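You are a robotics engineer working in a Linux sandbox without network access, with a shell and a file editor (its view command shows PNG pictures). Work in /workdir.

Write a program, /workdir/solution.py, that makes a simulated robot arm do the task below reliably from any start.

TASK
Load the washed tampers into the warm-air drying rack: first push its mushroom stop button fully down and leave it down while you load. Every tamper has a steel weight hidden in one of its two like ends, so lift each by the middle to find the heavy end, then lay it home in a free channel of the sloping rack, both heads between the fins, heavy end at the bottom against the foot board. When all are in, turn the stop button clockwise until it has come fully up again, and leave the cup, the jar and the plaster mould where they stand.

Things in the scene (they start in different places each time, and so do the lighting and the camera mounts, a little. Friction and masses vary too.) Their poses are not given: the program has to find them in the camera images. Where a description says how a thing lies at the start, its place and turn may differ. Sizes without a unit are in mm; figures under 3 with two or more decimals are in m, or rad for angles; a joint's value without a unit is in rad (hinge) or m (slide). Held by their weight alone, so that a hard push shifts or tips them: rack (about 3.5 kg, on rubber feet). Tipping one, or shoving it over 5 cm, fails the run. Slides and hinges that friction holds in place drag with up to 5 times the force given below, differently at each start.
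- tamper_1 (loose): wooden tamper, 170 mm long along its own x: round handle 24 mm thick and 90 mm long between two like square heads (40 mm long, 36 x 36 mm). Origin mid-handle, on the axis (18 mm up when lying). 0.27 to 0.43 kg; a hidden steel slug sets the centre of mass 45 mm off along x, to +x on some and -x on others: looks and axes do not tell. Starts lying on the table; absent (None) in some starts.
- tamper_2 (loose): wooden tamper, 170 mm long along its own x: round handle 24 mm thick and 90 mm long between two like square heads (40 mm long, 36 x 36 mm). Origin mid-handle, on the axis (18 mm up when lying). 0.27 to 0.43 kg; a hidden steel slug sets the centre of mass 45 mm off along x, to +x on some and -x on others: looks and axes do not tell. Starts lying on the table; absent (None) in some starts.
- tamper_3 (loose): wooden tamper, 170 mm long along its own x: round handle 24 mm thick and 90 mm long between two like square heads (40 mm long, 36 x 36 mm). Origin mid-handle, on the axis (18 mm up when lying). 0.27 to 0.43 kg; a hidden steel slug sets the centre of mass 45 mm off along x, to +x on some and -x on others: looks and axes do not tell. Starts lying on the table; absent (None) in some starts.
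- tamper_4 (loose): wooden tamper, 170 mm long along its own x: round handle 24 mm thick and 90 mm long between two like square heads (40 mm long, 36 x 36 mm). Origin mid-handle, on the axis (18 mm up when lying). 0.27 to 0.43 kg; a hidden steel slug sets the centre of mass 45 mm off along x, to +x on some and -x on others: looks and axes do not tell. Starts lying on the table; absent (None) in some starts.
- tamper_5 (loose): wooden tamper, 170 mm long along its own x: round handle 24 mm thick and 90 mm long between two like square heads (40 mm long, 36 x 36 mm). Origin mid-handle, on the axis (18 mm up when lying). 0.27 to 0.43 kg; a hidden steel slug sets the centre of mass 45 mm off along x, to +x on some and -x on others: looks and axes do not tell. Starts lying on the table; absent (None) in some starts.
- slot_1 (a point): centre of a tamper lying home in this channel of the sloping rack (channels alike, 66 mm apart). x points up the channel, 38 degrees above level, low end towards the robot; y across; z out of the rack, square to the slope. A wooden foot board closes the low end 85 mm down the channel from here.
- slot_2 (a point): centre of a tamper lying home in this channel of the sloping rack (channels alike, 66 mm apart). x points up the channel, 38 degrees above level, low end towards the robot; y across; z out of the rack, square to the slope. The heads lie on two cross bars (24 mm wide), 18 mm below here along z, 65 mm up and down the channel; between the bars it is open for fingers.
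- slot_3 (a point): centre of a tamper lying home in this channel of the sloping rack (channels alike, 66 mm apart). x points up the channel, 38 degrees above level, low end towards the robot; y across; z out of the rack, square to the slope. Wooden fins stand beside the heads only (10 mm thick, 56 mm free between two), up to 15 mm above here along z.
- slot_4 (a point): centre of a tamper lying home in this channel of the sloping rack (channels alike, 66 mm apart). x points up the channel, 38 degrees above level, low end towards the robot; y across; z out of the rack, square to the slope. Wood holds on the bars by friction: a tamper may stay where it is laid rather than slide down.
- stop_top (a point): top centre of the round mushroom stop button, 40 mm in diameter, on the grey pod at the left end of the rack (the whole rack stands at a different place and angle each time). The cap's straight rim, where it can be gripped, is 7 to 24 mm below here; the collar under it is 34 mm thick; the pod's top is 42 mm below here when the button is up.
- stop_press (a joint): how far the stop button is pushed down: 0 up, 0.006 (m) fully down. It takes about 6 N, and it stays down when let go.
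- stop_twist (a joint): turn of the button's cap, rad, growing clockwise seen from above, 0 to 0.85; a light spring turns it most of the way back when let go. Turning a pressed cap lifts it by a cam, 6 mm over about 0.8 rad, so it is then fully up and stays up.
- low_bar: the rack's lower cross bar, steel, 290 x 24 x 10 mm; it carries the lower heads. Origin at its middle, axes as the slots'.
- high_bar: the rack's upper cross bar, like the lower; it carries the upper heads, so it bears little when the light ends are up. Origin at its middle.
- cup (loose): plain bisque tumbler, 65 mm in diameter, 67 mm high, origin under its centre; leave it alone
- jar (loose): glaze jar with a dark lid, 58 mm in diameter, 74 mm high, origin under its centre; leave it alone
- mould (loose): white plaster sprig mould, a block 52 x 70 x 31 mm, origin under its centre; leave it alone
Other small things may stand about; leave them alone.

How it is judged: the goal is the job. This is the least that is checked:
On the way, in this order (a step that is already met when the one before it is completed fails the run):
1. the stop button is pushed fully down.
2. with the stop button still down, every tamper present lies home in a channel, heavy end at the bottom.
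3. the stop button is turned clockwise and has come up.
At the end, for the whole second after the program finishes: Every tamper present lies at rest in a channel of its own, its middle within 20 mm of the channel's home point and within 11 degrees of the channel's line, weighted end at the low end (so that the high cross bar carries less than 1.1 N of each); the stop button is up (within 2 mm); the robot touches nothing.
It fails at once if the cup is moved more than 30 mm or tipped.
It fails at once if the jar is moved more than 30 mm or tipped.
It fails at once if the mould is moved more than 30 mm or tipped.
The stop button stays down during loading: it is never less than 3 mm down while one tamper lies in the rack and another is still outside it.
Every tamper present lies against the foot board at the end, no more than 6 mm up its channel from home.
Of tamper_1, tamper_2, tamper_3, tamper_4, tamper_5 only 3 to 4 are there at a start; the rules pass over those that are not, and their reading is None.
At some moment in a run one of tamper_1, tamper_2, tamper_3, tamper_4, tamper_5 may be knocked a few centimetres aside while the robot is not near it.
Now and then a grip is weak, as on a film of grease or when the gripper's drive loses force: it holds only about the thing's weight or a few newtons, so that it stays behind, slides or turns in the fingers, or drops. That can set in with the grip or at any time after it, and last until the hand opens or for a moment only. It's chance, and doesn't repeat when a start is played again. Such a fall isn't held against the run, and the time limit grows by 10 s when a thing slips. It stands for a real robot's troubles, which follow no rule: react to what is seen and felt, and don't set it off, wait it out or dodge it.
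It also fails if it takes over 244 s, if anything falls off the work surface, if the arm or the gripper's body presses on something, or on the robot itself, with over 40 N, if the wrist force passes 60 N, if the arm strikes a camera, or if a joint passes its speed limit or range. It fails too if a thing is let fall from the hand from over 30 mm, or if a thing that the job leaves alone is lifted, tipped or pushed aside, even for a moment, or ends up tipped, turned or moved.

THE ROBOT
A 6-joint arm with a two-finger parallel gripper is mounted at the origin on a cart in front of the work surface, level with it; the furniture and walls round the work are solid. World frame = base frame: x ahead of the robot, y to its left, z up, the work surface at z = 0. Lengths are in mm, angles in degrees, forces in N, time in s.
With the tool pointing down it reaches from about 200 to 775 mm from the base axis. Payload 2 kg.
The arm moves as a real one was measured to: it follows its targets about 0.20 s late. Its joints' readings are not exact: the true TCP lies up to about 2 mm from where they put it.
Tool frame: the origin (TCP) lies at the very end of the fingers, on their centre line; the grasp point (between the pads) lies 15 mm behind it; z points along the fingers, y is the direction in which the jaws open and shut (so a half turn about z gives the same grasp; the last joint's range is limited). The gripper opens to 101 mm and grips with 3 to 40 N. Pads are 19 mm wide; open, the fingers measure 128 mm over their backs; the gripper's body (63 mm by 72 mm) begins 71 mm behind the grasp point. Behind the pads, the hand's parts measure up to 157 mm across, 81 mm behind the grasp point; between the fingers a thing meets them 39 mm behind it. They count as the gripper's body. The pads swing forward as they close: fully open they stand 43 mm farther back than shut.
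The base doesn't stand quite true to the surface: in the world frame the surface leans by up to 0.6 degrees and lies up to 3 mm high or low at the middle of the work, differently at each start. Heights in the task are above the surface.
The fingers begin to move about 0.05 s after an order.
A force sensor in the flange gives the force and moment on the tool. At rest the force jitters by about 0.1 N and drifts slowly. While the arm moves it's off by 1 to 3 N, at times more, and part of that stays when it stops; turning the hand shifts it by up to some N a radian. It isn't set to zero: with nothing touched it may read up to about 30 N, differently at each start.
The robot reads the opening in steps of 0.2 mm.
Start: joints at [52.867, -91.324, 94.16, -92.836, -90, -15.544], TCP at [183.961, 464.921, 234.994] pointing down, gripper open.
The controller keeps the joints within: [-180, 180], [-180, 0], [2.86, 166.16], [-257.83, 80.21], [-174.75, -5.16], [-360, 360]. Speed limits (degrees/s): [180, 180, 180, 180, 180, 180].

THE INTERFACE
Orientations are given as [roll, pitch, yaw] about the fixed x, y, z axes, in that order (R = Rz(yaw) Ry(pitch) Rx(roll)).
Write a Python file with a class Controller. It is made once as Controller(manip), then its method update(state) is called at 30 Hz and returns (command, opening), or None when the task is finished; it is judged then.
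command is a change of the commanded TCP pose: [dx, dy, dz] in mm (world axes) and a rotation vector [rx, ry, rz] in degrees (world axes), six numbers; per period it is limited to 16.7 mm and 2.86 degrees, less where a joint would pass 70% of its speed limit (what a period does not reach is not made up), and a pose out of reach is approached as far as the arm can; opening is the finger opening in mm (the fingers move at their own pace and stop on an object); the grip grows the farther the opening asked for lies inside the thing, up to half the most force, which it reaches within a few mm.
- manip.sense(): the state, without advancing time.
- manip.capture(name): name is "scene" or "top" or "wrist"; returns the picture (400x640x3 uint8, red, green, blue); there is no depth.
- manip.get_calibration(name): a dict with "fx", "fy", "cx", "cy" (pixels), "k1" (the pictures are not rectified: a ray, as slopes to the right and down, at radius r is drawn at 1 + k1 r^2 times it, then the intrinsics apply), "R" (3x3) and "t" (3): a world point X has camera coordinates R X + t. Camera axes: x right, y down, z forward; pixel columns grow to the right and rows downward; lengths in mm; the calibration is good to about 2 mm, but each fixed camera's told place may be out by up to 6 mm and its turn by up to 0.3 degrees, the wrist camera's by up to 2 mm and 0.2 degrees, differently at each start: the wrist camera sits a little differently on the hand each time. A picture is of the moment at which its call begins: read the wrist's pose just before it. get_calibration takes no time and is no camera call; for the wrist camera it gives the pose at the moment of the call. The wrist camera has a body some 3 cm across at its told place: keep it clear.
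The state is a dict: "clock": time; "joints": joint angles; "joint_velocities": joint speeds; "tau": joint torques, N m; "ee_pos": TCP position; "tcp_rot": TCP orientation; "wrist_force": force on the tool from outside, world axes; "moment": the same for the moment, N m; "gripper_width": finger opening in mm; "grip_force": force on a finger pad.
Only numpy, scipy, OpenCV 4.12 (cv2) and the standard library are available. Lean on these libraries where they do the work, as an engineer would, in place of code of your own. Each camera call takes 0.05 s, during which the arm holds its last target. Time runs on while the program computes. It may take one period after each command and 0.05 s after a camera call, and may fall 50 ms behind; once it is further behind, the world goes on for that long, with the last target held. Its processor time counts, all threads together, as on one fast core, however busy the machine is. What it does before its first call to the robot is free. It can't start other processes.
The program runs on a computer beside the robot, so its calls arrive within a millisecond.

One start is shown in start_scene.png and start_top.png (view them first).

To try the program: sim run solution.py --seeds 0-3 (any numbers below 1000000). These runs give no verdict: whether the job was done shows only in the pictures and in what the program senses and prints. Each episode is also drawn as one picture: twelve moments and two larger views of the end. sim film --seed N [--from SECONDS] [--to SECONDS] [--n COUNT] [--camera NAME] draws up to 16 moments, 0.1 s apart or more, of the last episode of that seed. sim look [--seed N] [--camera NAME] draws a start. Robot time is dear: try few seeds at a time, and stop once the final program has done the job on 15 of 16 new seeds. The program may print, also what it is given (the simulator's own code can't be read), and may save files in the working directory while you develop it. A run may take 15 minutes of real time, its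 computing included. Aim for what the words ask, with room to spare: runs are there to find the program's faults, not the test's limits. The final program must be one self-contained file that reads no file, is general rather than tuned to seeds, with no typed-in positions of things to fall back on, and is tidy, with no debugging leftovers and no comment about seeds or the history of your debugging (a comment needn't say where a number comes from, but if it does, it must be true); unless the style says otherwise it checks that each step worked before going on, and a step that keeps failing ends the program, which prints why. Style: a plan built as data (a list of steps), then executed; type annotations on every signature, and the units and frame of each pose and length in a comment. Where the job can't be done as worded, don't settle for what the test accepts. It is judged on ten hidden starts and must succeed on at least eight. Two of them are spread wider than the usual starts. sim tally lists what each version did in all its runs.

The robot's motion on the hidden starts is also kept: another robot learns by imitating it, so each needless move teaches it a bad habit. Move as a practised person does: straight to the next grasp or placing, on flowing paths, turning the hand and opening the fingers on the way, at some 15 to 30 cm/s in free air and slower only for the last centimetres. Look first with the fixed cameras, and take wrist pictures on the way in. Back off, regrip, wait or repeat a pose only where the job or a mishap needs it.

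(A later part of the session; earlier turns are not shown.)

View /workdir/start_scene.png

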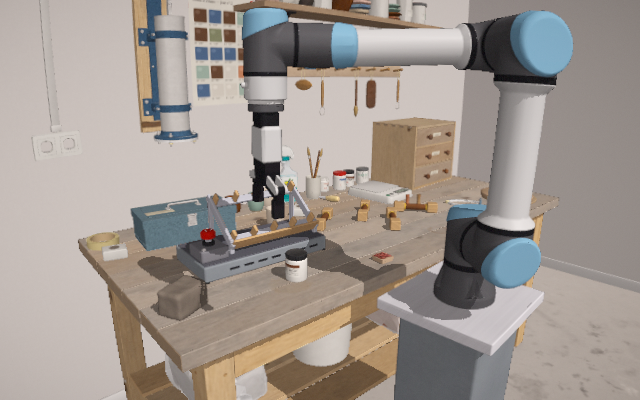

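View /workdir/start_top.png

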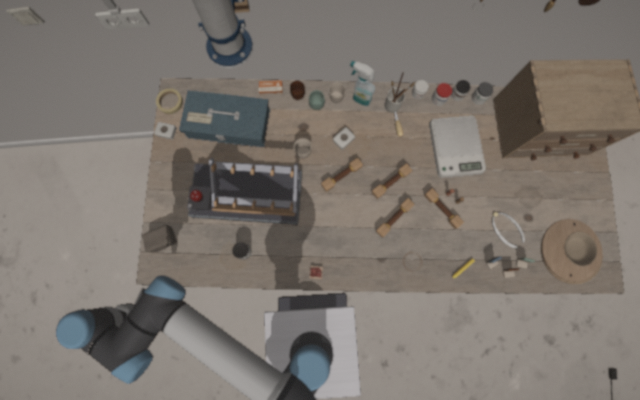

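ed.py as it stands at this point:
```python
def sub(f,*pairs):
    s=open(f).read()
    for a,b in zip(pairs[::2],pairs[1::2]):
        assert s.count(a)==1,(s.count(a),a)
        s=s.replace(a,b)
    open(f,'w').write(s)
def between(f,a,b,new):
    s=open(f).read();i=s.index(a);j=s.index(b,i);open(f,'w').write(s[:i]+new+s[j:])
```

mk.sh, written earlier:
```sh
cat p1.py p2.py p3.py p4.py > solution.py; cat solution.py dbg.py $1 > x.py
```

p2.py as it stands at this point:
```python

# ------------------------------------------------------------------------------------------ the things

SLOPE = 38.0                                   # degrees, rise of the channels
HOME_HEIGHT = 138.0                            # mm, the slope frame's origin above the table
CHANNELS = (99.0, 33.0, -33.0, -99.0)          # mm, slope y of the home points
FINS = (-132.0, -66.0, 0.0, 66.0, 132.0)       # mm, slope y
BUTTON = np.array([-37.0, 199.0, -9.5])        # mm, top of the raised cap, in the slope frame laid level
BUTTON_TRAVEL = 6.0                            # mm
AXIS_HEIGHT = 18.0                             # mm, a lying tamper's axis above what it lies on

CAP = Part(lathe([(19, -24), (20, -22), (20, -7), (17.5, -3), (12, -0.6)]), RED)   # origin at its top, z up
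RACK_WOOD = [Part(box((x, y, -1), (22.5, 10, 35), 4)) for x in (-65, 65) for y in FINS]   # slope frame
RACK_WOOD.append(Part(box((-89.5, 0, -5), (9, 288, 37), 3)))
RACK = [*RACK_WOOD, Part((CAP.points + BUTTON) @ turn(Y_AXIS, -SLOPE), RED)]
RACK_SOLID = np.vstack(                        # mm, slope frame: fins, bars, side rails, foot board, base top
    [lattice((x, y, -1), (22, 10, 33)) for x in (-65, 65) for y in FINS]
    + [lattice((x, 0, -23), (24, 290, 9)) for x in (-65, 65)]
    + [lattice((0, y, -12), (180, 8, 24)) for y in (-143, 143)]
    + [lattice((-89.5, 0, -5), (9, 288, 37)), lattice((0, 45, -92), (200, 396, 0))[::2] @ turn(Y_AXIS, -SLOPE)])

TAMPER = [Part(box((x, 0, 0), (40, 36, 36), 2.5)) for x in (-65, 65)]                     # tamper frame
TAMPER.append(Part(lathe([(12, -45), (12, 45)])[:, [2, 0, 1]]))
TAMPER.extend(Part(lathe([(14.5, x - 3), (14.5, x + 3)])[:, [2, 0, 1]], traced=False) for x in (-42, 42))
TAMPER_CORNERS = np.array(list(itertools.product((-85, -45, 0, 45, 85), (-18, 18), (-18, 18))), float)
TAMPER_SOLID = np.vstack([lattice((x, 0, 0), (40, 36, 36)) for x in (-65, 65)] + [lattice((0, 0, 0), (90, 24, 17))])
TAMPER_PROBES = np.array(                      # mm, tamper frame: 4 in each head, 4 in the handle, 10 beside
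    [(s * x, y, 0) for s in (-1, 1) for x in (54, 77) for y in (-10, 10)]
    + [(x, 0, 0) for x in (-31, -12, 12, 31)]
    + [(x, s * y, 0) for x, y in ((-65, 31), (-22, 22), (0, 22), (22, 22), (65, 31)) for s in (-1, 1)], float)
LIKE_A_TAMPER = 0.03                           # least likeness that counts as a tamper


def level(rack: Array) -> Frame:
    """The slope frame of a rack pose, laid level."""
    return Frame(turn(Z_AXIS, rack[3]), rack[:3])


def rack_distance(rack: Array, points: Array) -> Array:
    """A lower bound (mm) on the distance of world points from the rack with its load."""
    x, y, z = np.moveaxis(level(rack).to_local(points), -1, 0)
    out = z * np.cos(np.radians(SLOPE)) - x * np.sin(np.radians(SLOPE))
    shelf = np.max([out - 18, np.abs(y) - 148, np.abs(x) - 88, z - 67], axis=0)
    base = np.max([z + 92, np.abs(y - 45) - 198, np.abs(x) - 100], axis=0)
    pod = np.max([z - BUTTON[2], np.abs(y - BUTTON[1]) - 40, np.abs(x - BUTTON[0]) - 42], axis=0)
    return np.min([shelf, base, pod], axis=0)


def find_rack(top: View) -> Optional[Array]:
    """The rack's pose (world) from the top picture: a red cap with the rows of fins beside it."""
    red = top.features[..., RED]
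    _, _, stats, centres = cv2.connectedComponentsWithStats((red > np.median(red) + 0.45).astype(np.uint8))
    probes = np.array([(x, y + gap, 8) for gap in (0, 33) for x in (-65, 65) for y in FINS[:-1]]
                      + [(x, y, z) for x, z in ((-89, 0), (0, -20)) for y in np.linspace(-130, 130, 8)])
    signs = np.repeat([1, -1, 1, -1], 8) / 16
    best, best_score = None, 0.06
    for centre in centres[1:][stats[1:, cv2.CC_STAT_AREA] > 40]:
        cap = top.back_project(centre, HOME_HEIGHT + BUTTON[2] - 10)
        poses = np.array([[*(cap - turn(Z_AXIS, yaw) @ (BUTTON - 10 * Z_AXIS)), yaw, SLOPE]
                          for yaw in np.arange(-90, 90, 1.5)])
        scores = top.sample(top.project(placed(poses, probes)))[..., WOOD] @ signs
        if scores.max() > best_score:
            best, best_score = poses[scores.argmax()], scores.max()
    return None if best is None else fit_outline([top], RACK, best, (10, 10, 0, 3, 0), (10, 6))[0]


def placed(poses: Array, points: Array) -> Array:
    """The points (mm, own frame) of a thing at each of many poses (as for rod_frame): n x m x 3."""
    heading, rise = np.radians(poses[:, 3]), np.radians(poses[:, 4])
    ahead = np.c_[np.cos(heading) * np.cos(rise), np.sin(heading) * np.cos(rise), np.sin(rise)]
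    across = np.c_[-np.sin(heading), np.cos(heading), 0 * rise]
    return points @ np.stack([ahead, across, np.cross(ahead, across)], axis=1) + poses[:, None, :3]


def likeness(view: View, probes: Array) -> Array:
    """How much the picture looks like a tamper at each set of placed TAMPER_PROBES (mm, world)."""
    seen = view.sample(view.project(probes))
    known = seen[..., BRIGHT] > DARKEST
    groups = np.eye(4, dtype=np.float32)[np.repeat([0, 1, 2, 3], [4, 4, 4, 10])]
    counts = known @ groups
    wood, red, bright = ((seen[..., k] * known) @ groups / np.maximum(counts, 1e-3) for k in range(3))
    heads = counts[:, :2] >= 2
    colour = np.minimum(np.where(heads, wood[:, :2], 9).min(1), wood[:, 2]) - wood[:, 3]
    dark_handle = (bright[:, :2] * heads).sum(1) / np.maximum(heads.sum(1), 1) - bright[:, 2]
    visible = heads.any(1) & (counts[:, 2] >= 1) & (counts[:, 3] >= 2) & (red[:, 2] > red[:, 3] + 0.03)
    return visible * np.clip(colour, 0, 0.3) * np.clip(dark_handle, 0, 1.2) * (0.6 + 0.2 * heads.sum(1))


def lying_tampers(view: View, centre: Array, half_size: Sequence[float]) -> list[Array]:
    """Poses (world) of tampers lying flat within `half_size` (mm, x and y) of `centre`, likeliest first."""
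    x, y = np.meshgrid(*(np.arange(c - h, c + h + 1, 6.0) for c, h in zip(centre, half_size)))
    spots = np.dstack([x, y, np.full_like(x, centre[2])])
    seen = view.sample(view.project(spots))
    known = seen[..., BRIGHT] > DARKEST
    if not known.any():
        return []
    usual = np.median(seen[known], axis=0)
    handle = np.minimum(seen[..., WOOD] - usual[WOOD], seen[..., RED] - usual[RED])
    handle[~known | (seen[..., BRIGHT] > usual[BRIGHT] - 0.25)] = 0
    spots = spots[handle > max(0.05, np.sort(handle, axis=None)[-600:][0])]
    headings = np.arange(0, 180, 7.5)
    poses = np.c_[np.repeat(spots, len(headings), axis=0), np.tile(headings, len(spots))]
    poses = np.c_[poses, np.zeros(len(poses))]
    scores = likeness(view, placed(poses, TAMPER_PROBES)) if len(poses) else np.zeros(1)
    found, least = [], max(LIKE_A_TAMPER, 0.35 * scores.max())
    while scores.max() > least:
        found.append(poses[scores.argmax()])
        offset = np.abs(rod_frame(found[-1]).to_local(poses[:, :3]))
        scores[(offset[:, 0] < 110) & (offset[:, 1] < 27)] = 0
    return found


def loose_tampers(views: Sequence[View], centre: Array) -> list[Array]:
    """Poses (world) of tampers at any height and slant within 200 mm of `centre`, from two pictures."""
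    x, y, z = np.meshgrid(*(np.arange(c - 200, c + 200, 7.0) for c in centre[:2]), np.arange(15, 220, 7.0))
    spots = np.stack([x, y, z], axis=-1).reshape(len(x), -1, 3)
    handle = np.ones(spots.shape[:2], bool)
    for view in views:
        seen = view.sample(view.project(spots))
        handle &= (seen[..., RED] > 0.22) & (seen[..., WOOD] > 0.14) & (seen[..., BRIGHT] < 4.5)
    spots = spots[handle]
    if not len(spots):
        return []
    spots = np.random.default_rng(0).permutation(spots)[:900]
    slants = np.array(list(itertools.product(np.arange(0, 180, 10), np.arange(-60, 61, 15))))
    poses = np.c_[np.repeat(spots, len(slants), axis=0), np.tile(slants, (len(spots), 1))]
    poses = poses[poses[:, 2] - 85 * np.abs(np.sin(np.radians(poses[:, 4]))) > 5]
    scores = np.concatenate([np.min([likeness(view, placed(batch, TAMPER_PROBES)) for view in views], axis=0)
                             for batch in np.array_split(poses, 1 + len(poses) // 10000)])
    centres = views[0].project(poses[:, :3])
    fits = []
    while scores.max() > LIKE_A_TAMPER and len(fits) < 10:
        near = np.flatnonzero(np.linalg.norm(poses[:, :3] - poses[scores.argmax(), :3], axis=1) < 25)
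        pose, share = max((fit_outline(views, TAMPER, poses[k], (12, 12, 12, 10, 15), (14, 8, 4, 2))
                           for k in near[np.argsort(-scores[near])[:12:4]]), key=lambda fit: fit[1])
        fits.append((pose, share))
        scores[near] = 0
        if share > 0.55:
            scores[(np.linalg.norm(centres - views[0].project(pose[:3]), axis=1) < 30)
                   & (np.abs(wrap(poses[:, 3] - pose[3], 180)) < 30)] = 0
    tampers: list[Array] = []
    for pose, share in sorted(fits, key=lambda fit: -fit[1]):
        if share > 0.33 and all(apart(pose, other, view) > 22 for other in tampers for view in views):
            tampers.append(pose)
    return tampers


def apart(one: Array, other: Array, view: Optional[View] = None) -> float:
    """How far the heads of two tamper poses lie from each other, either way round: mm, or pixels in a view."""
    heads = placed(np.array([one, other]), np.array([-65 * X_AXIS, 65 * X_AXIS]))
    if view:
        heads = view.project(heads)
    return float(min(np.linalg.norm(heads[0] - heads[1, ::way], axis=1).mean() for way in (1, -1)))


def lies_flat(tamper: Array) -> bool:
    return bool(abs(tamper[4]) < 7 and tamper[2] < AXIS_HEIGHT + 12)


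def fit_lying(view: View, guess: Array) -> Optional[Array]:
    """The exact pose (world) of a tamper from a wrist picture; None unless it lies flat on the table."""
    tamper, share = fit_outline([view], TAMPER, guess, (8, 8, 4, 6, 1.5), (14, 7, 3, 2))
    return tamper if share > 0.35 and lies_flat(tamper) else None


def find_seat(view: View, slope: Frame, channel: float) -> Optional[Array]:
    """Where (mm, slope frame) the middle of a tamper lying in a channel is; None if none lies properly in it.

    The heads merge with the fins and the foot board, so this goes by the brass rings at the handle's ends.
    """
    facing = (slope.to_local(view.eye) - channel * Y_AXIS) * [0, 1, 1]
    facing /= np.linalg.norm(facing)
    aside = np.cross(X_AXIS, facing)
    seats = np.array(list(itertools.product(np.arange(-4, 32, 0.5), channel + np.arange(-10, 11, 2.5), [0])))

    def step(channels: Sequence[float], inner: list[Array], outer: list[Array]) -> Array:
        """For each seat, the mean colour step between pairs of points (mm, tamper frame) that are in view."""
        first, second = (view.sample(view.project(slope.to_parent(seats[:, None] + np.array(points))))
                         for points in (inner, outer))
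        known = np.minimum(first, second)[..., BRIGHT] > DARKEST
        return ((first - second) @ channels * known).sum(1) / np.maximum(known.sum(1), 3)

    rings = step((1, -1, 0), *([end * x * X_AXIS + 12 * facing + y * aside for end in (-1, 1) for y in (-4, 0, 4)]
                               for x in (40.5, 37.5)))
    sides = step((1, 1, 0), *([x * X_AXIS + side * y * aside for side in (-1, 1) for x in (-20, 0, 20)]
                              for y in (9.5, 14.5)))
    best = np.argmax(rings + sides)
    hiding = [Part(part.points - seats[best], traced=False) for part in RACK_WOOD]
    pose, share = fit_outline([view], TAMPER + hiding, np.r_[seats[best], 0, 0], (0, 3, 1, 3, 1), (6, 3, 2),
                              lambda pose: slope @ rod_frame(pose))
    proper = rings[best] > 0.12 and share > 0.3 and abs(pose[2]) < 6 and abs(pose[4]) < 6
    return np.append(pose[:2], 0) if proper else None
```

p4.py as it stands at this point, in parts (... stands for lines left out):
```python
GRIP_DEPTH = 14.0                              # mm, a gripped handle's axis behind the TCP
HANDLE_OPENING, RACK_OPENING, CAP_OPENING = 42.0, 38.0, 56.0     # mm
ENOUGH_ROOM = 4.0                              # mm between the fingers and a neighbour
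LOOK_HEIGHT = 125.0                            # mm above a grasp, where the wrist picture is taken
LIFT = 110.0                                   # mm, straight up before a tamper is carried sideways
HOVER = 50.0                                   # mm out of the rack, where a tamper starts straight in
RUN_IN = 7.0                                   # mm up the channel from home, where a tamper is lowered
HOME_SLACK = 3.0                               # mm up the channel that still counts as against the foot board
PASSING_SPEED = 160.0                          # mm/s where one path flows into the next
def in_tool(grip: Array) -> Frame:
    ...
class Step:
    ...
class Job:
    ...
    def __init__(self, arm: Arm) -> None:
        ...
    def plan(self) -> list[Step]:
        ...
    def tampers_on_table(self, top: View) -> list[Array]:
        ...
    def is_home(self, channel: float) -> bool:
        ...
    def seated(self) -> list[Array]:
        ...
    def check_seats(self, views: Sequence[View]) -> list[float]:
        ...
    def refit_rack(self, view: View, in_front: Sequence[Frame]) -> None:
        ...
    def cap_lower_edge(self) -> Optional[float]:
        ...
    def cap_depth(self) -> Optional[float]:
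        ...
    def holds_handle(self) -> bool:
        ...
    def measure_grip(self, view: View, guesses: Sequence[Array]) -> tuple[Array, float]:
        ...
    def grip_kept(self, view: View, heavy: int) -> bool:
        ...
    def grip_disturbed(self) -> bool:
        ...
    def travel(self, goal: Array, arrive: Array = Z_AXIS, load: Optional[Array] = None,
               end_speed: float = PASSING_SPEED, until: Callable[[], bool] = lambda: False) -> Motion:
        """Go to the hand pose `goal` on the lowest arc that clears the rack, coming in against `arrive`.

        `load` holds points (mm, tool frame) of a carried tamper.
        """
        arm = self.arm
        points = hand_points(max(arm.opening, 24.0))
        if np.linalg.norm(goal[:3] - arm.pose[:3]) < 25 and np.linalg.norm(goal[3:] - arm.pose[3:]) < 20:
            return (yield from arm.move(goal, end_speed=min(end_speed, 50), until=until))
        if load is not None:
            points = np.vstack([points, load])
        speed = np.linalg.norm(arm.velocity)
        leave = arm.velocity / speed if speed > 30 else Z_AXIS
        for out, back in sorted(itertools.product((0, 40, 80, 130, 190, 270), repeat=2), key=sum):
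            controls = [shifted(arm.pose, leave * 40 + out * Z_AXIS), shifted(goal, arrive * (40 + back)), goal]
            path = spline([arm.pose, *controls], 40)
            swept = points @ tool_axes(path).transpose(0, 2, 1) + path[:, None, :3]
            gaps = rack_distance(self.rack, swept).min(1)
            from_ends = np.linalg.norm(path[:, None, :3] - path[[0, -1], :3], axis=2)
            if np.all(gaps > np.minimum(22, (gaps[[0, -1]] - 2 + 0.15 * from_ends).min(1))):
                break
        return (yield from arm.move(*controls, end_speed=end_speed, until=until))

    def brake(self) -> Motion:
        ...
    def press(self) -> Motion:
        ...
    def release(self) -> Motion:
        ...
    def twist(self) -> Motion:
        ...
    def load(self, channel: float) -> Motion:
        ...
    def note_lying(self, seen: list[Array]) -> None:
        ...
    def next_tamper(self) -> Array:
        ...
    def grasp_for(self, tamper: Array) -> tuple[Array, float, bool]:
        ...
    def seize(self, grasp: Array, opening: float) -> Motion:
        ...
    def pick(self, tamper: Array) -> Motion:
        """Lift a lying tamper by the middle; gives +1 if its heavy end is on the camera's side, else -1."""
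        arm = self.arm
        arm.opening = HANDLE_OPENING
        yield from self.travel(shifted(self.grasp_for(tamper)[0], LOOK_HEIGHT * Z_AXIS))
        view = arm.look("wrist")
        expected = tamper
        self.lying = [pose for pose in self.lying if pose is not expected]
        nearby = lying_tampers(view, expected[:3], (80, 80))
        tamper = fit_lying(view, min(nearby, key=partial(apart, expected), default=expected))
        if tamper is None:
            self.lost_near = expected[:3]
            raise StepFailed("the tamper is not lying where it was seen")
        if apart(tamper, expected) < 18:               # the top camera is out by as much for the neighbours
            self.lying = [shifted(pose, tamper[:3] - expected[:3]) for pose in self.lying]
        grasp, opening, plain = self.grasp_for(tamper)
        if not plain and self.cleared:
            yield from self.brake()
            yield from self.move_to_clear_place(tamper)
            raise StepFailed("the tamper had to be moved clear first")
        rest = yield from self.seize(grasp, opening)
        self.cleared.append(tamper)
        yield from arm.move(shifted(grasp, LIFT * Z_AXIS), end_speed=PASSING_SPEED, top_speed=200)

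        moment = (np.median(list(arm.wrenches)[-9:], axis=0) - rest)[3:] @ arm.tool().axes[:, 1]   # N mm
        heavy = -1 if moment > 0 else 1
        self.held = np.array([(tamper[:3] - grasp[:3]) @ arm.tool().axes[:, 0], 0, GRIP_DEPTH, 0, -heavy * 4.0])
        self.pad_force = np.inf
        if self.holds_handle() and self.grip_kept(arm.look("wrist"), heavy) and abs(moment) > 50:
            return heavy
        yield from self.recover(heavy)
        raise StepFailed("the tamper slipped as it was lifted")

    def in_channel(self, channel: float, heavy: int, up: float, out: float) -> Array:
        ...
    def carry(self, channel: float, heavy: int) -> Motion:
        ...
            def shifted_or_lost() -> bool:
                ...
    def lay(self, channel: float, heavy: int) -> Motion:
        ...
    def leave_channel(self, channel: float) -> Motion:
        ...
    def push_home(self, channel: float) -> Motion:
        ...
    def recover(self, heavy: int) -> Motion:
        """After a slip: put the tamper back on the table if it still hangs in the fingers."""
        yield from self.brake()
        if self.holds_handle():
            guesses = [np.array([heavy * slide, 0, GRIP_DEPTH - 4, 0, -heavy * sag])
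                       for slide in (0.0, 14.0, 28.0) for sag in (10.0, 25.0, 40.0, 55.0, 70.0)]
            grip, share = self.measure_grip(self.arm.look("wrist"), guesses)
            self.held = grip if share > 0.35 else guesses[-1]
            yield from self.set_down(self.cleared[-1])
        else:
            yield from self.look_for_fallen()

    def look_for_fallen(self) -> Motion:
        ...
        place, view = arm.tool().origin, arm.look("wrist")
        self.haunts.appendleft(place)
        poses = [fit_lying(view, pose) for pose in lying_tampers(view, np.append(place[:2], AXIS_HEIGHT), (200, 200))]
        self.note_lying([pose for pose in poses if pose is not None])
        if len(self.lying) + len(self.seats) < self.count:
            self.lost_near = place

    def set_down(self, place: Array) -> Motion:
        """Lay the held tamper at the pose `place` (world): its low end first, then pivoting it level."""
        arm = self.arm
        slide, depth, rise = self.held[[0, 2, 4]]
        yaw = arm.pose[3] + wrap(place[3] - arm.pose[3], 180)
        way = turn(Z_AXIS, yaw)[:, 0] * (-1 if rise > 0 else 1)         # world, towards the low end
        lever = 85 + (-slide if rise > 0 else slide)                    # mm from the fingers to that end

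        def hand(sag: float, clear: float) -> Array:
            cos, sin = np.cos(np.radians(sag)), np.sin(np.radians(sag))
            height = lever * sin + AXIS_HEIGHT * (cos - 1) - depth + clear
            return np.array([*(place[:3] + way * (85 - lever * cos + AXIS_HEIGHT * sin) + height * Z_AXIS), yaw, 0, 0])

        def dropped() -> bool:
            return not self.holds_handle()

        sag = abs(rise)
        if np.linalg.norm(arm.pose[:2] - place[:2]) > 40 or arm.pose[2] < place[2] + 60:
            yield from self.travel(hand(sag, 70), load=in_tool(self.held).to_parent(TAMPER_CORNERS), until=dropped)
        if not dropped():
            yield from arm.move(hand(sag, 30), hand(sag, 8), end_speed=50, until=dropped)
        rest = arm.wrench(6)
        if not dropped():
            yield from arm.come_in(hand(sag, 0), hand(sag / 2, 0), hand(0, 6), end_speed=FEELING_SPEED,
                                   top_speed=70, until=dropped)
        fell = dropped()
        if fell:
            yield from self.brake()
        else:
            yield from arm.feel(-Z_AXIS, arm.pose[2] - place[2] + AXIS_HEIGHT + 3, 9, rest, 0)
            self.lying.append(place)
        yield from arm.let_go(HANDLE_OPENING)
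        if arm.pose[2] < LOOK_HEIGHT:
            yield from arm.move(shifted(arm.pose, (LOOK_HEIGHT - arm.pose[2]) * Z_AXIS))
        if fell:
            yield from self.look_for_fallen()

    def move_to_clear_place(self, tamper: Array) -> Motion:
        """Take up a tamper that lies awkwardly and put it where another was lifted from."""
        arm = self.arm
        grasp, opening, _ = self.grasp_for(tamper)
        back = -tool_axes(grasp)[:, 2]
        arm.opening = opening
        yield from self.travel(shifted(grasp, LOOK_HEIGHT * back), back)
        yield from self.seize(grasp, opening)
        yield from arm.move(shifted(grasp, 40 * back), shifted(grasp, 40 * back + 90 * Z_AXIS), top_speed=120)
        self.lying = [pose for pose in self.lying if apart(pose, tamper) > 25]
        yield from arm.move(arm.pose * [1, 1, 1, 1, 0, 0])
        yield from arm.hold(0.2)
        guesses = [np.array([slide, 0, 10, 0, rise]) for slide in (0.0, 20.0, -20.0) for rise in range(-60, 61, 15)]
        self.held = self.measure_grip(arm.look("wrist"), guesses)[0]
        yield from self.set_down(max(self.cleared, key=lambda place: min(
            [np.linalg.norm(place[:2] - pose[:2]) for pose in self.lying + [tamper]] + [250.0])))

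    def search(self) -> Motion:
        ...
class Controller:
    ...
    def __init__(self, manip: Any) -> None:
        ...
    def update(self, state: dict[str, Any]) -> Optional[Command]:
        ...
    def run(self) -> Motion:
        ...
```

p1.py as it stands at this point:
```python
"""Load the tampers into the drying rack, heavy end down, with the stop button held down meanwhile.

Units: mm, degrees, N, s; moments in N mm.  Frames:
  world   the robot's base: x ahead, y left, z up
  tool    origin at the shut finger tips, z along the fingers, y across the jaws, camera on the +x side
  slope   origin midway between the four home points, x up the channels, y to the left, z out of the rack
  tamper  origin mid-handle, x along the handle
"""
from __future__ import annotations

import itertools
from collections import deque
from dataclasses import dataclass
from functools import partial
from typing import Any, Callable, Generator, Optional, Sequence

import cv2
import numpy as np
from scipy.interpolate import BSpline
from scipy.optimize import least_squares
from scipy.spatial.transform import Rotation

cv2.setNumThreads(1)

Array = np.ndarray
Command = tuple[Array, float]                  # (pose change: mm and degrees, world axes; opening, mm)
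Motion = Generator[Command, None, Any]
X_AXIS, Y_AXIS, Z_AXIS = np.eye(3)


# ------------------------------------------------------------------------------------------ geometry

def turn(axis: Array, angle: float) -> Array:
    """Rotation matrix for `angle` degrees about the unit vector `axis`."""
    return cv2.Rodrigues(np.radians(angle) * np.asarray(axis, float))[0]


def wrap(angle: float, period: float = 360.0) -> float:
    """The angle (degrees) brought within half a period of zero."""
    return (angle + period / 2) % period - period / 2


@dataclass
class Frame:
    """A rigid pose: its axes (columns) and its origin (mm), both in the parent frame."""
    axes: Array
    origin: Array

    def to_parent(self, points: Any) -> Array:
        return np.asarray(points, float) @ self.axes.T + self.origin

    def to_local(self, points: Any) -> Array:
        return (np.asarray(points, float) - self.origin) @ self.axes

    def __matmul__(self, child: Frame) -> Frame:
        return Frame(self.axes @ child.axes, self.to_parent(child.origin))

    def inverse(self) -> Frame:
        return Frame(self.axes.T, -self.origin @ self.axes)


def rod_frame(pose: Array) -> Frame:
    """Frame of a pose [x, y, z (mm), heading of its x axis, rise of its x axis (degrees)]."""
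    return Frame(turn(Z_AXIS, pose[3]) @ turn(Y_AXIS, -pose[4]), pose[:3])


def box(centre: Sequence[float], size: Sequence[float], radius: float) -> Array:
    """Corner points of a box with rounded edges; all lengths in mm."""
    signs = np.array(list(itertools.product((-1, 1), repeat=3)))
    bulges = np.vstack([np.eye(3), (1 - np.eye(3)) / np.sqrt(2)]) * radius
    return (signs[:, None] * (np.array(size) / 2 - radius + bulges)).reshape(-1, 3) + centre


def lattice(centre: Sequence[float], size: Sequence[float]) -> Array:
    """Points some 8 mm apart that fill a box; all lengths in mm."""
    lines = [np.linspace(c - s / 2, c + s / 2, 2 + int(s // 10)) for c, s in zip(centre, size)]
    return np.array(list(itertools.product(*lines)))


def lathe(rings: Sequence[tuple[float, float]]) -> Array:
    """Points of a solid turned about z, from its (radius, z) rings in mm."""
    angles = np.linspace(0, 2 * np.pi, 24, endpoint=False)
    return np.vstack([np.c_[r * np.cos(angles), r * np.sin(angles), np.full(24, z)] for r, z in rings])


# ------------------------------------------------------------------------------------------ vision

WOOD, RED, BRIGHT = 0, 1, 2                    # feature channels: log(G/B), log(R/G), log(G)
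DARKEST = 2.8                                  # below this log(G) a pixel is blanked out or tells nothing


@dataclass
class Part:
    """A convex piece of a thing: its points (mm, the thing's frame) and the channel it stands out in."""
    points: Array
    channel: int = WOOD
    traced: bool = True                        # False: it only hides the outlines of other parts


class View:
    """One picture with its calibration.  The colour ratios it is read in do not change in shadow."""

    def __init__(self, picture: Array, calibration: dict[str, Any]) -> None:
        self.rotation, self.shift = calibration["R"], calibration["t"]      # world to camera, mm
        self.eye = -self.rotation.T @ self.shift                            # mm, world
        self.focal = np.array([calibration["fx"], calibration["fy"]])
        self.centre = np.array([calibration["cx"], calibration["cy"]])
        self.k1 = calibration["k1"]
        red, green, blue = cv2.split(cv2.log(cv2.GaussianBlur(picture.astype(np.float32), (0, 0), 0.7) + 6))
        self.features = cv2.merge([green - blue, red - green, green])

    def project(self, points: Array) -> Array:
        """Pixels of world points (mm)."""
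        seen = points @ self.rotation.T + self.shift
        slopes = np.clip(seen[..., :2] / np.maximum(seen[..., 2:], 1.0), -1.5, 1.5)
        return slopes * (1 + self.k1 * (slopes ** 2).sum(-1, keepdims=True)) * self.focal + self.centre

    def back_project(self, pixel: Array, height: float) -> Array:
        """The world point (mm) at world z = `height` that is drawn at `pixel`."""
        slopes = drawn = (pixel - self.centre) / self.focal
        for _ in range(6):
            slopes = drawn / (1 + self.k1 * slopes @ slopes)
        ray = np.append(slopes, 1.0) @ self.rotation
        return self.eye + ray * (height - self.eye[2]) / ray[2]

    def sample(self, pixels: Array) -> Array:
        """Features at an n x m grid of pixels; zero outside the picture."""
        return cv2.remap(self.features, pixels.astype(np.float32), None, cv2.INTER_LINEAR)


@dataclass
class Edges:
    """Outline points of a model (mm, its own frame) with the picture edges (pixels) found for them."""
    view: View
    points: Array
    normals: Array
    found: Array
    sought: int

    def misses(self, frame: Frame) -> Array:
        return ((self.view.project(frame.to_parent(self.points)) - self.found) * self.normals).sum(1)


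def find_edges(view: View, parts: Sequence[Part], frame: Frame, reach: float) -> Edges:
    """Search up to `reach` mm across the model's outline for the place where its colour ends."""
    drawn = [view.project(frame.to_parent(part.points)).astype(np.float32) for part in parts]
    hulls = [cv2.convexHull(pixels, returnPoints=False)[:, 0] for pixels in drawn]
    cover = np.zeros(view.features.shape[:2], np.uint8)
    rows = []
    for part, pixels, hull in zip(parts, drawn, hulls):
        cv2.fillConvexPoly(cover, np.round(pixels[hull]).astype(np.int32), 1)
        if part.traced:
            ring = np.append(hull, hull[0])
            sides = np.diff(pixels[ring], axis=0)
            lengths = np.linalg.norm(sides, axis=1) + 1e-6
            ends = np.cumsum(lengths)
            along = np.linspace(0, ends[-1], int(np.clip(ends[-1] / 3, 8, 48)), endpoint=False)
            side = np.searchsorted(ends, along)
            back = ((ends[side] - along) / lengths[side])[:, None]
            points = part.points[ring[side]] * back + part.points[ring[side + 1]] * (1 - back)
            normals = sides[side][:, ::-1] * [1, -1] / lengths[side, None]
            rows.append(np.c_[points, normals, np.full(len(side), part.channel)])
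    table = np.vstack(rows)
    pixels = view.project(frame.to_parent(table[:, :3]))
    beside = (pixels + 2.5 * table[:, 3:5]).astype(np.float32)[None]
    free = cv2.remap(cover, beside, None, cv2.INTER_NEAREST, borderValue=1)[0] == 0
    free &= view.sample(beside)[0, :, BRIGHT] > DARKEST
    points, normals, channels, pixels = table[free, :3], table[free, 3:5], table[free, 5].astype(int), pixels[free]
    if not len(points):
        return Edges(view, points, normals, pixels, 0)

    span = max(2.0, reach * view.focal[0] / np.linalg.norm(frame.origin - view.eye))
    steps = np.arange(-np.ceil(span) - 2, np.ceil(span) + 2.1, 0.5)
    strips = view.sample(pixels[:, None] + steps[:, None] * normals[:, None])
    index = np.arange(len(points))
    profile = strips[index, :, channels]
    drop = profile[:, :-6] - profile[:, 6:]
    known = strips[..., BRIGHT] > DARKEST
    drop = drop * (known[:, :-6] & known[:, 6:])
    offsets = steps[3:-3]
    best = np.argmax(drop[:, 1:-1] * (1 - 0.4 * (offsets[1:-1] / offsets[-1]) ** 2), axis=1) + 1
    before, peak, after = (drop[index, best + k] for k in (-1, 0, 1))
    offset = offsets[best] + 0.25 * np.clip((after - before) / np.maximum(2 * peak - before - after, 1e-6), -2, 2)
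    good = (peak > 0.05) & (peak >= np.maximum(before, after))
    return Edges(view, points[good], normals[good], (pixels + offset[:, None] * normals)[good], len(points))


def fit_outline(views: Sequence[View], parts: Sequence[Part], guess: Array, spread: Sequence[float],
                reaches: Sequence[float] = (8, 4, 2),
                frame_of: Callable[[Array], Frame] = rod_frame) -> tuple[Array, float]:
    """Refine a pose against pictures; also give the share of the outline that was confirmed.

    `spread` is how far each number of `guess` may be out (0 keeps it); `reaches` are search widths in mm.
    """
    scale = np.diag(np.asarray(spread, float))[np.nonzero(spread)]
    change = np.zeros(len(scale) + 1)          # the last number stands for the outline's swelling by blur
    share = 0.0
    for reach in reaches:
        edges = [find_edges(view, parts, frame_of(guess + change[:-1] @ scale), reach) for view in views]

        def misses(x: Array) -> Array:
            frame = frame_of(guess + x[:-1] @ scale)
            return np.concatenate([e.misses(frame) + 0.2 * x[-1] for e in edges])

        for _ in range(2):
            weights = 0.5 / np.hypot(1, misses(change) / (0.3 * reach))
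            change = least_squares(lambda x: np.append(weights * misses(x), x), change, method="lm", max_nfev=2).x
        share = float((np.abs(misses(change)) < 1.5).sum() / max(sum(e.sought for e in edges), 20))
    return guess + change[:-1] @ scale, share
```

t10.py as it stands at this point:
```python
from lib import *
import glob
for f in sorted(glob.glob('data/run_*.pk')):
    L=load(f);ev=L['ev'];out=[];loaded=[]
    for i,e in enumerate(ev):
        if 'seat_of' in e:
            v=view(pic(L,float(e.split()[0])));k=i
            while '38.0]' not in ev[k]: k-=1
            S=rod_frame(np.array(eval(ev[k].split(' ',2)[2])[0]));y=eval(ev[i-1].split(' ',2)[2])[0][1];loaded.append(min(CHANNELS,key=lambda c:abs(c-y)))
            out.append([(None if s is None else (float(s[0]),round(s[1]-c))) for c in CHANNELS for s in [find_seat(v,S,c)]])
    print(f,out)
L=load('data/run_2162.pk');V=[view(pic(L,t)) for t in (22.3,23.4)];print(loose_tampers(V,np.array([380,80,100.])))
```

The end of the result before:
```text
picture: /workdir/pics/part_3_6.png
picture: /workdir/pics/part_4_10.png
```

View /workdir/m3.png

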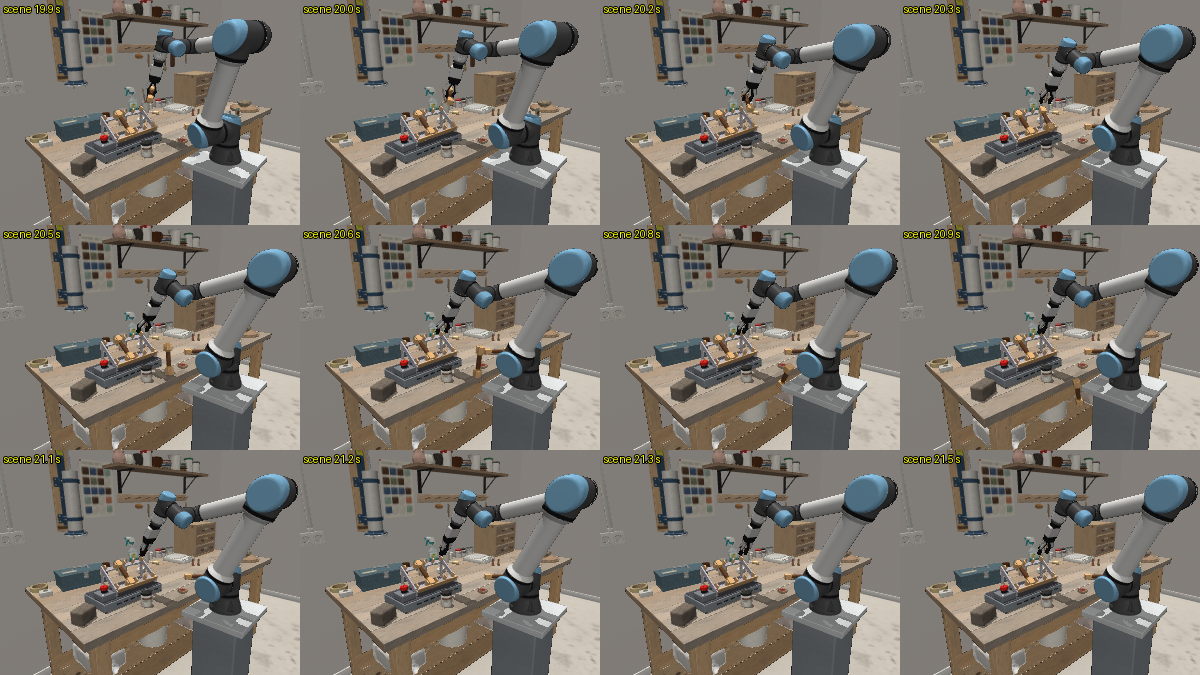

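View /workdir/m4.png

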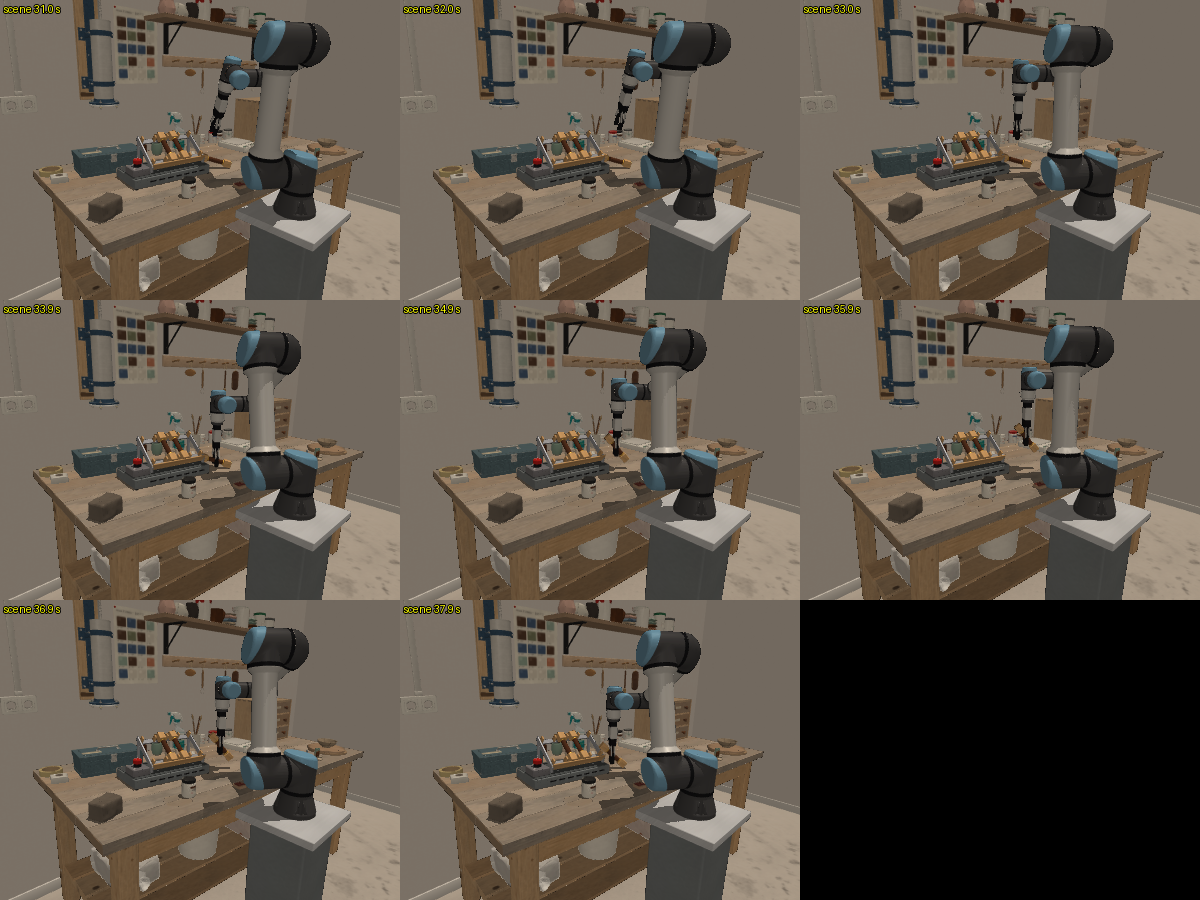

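```bash
cd /workdir; python3 - <<'E'
from ed import *
sub('p2.py','''    rings = step((1, -1, 0), *([end * x * X_AXIS + 12 * facing + y * aside for end in (-1, 1) for y in (-4, 0, 4)]''','''    ends = [end for end in (-1, 1) if end * eye[0] < 45 + 0.5 * eye[2]]     # the rings that no head hides
    rings = step((1, -1, 0), *([end * x * X_AXIS + 12 * facing + y * aside for end in ends for y in (-4, 0, 4)]''','''    facing = (slope.to_local(view.eye) - channel * Y_AXIS) * [0, 1, 1]
    facing /= np.linalg.norm(facing)
''','''    eye = slope.to_local(view.eye) - channel * Y_AXIS
    facing = eye * [0, 1, 1] / np.linalg.norm(eye[1:])
''')
sub('p4.py','shifted(goal, arrive * (40 + back)), goal]','shifted(goal, arrive * 40 + back * Z_AXIS), goal]',
'yield from self.set_down(self.cleared[-1])','yield from self.set_down()','''    def set_down(self, place: Array) -> Motion:
        """Lay the held tamper at the pose `place` (world): its low end first, then pivoting it level."""
        arm = self.arm
''','''    def clear_place(self) -> Array:
        """The pose (world), of those that tampers were lifted from, that is near and has room round it."""
        def merit(place: Array) -> float:
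            corners = rod_frame(place).to_parent(TAMPER_CORNERS)
            gaps = [cdist(corners, rod_frame(pose).to_parent(TAMPER_CORNERS)).min() - 10 for pose in self.lying]
            room = min(rack_distance(self.rack, corners).min(), 30, *gaps)
            return room - 0.05 * np.linalg.norm(place[:2] - self.arm.pose[:2])

        return max(self.cleared, key=merit)

    def set_down(self) -> Motion:
        """Lay the held tamper on a clear place: its low end first, then pivoting it level in the fingers."""
        arm = self.arm
        place = self.clear_place()
''','''        yield from self.set_down(max(self.cleared, key=lambda place: min(
            [np.linalg.norm(place[:2] - pose[:2]) for pose in self.lying + [tamper]] + [250.0])))
''','''        yield from self.set_down()
''','top_speed=70, until=dropped','top_speed=45, until=dropped','hand(sag, 8), end_speed=50','hand(sag, 12), end_speed=45','self.cleared.append(tamper)','self.cleared.append(tamper * [1, 1, 1, 1, 0])')
sub('p1.py','from scipy.spatial.transform','from scipy.spatial.distance import cdist\nfrom scipy.spatial.transform')
E
sh mk.sh; cat > t13.py <<'E'
exec(open('lib.py').read())
import glob
I=[]
for f in sorted(glob.glob('data/run_*.pk')):
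    L=load(f);ev=L['ev'];out=[]
    for i,e in enumerate(ev):
        if '>pick' in e and 'fit_outline' in ev[i+1]:
            p=pic(L,float(ev[i+1].split()[0]));v=view(p);q,s=eval(ev[i+1].split(' ',2)[2]);q=np.array(q)
            r,s2=fit_outline([v],TAMPER,np.r_[q[:2]+3,18,q[3],0],(8,8,8,6,8),(14,7,3,2));out.append('z%.0f s%.2f|z%.0f r%.0f s%.2f'%(q[2],s,r[2],r[4],s2))
            if s<.52:
                im=cv2.resize(p[0][...,::-1],None,fx=3,fy=3,interpolation=2);fr=rod_frame(q);e=find_edges(v,TAMPER,fr,2)
                for g in e.found: cv2.circle(im,tuple((g*3+1).round().astype(int)),2,(0,0,255),-1)
                I.append(im[150:950,730:1200]);draw(v,im,TAMPER[:2],fr,3)
    print(f,out)
cv2.imwrite('m2.png',np.hstack(I[:4]))
L=load('data/run_3865.pk')
for t in (22.9,23.9,36.4,37.3,39.5,40.4):
    v=view(pic(L,t));r,s=fit_outline([v],RACK_WOOD,np.array([492.6,174.7,136.6,-3.4,38]),(3,3,2,.5,0),(7,3));print([find_seat(v,rod_frame(r),c) for c in CHANNELS])
E
python3 t13.py
```

View /workdir/m2.png

```text
data/run_1061.pk ['z15 s0.60|z14 r-2 s0.67', 'z15 s0.59|z14 r-2 s0.54', 'z15 s0.67|z13 r-2 s0.61', 'z16 s0.72|z15 r-2 s0.70']
data/run_1633.pk ['z14 s0.60|z13 r-0 s0.60', 'z14 s0.55|z12 r1 s0.62', 'z13 s0.62|z11 r1 s0.70', 'z13 s0.57|z9 r-1 s0.69']
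data/run_2162.pk ['z17 s0.68|z16 r-1 s0.69', 'z15 s0.63|z13 r1 s0.62', 'z16 s0.61|z16 r-1 s0.62', 'z15 s0.69|z14 r1 s0.74']
data/run_218.pk ['z16 s0.48|z13 r-3 s0.64', 'z16 s0.61|z14 r1 s0.69', 'z14 s0.58|z12 r-2 s0.62', 'z16 s0.60|z15 r0 s0.64']
data/run_2683.pk ['z16 s0.66|z15 r-1 s0.74', 'z14 s0.72|z14 r1 s0.67', 'z15 s0.64|z14 r1 s0.73']
data/run_308.pk ['z16 s0.59|z15 r1 s0.57', 'z14 s0.65|z13 r1 s0.67', 'z14 s0.70|z11 r-0 s0.68', 'z13 s0.57|z11 r0 s0.64']
data/run_3648.pk ['z13 s0.68|z11 r-1 s0.70', 'z15 s0.60|z13 r-1 s0.63', 'z14 s0.69|z12 r-0 s0.66', 'z14 s0.67|z12 r1 s0.67']
data/run_3865.pk ['z18 s0.57|z17 r-1 s0.66', 'z17 s0.69|z17 r-2 s0.64', 'z19 s0.66|z18 r2 s0.69', 'z17 s0.60|z16 r-2 s0.66', 'z17 s0.68|z16 r-2 s0.68']
data/run_3943.pk ['z13 s0.53|z11 r-2 s0.64', 'z16 s0.55|z16 r1 s0.52', 'z16 s0.59|z15 r1 s0.63', 'z14 s0.45|z15 r1 s0.60']
data/run_4095.pk ['z17 s0.76|z16 r-2 s0.77', 'z18 s0.69|z16 r2 s0.69', 'z16 s0.68|z15 r-2 s0.72', 'z15 s0.63|z14 r-2 s0.72']
data/run_6003.pk ['z14 s0.62|z12 r-1 s0.71', 'z13 s0.64|z13 r-1 s0.62', 'z13 s0.51|z9 r3 s0.59', 'z14 s0.55|z12 r0 s0.56']
data/run_9227.pk ['z15 s0.66|z13 r-2 s0.57', 'z15 s0.52|z13 r-2 s0.66', 'z17 s0.58|z14 r2 s0.62', 'z15 s0.60|z13 r-2 s0.72', 'z15 s0.53|z16 r-2 s0.65']
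[None, array([ 0.        , 44.04535047,  0.        ]), None, None]
[None, array([ 0.        , 43.79630286,  0.        ]), None, None]
[None, array([ 1.5       , 43.75669274,  0.        ]), array([  1.5       , -32.68857305,   0.        ]), None]
[None, array([ 1.        , 43.47929921,  0.        ]), array([  1.5       , -32.61643393,   0.        ]), None]
[None, array([ 1.5       , 43.41014005,  0.        ]), array([  1.5       , -33.25201237,   0.        ]), None]
[None, array([ 2.        , 43.99251136,  0.        ]), array([  1.5       , -32.18855359,   0.        ]), None]
```

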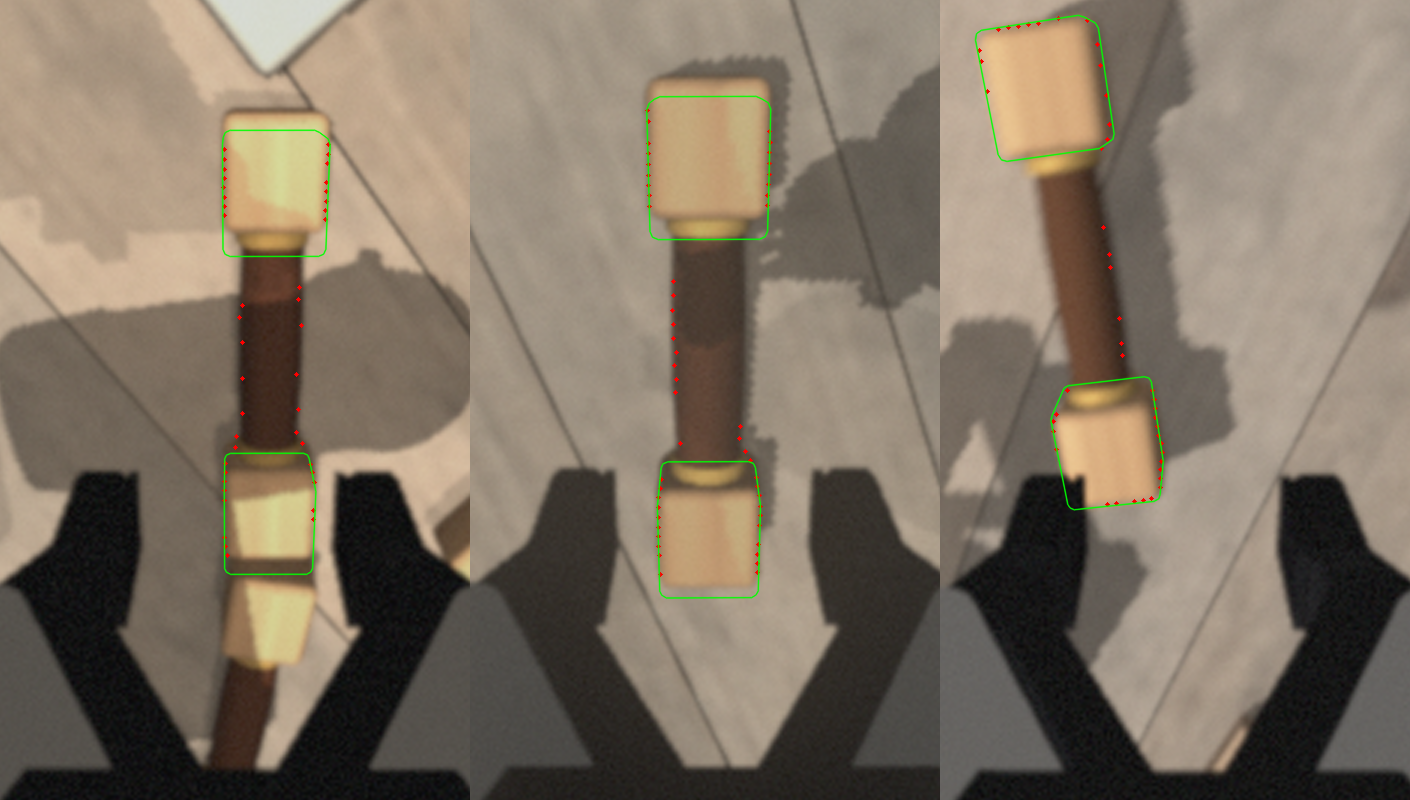

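```bash
cd /workdir; python3 - <<'E'
from ed import *
sub('p2.py','''    tamper, share = fit_outline([view], TAMPER, guess, (8, 8, 4, 6, 1.5), (14, 7, 3, 2))
    return tamper if share > 0.35 and lies_flat(tamper) else None
''','''    tamper = fit_outline([view], TAMPER, guess, (12, 12, 0, 6, 0), (18, 14))[0]
    tamper = fit_outline([view], TAMPER, tamper, (8, 8, 3, 4, 0), (9, 5, 2))[0]
    unbound, share = fit_outline([view], TAMPER, tamper, (8, 8, 8, 4, 8), (9, 5, 2))
    return tamper if share > 0.35 and lies_flat(unbound) else None
''')
sub('p4.py','self.cleared.append(tamper * [1, 1, 1, 1, 0])','self.cleared.append(tamper)')
E
sh mk.sh; cat > t13.py <<'E'
exec(open('lib.py').read())
import glob,time
for f in sorted(glob.glob('data/run_*.pk')):
    L=load(f);ev=L['ev'];out=[]
    for i,e in enumerate(ev):
        if '>pick' in e and 'fit_outline' in ev[i+1]:
            T=float(ev[i+1].split()[0]);v=view(pic(L,T));q=np.array(eval(ev[i+1].split(' ',2)[2])[0]);ax=rod_frame(q).axes[:,0];t=time.time()
            R=[fit_lying(v,np.r_[q[:2]+ax[:2]*d+ax[[1,0]]*[2,-2],18,q[3]+3,0]) for d in (-12,0,12)];t=(time.time()-t)/3
            F=np.array([l['wrist_force'][2] for l in L['log'] if T+.5<l['clock']<T+2])
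            out.append(' '.join('None' if r is None else '%.0f'%((r-q)[:3]@ax) for r in R)+' z%.0f F%.0f'%(R[1][2],F.max()-F[:8].mean()))
    print(f,out,round(t,3))
E
python3 t13.py
```

```text
data/run_1061.pk ['0 0 0 z16 F9', '1 1 0 z16 F10', '0 0 0 z16 F6', '0 0 0 z17 F13'] 0.025
data/run_1633.pk ['-0 -0 -0 z15 F5', '-0 -0 -0 z15 F6', '0 0 0 z15 F7', '-0 0 0 z15 F5'] 0.025
data/run_2162.pk ['0 0 0 z17 F6', '-0 -0 -0 z15 F12', '0 0 0 z17 F14', '-0 -0 -0 z16 F6'] 0.025
data/run_218.pk ['-4 7 7 z17 F9', '-0 -0 -0 z16 F10', '0 0 0 z15 F6', '-0 -0 -0 z16 F7'] 0.026
data/run_2683.pk ['0 0 0 z17 F9', '0 0 1 z16 F4', '-0 -0 -0 z16 F6'] 0.025
data/run_308.pk ['-0 -0 -0 z16 F6', '-0 -0 -0 z15 F11', '0 0 0 z16 F6', '0 0 0 z15 F6'] 0.025
data/run_3648.pk ['0 0 0 z14 F8', '-0 -0 -0 z16 F6', '0 0 0 z15 F5', '-0 -0 -0 z14 F7'] 0.025
data/run_3865.pk ['-0 -0 0 z18 F10', '-0 -0 -0 z17 F7', '0 0 0 z19 F12', '0 0 0 z17 F7', '0 0 0 z17 F6'] 0.039
data/run_3943.pk ['1 1 0 z15 F8', '-1 -1 -1 z17 F13', '-0 -0 -0 z16 F7', '-6 -6 -6 z16 F7'] 0.039
data/run_4095.pk ['0 0 0 z17 F9', '0 -0 -0 z18 F8', '0 0 0 z16 F8', '0 0 0 z16 F8'] 0.039
data/run_6003.pk ['0 0 0 z15 F5', '-0 0 0 z15 F8', '0 0 0 z15 F11', '0 0 0 z15 F6'] 0.038
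data/run_9227.pk ['0 0 0 z16 F5', '0 0 0 z16 F6', '-0 -0 -0 z17 F5', '0 0 0 z16 F6', '3 3 3 z17 F7'] 0.038
```

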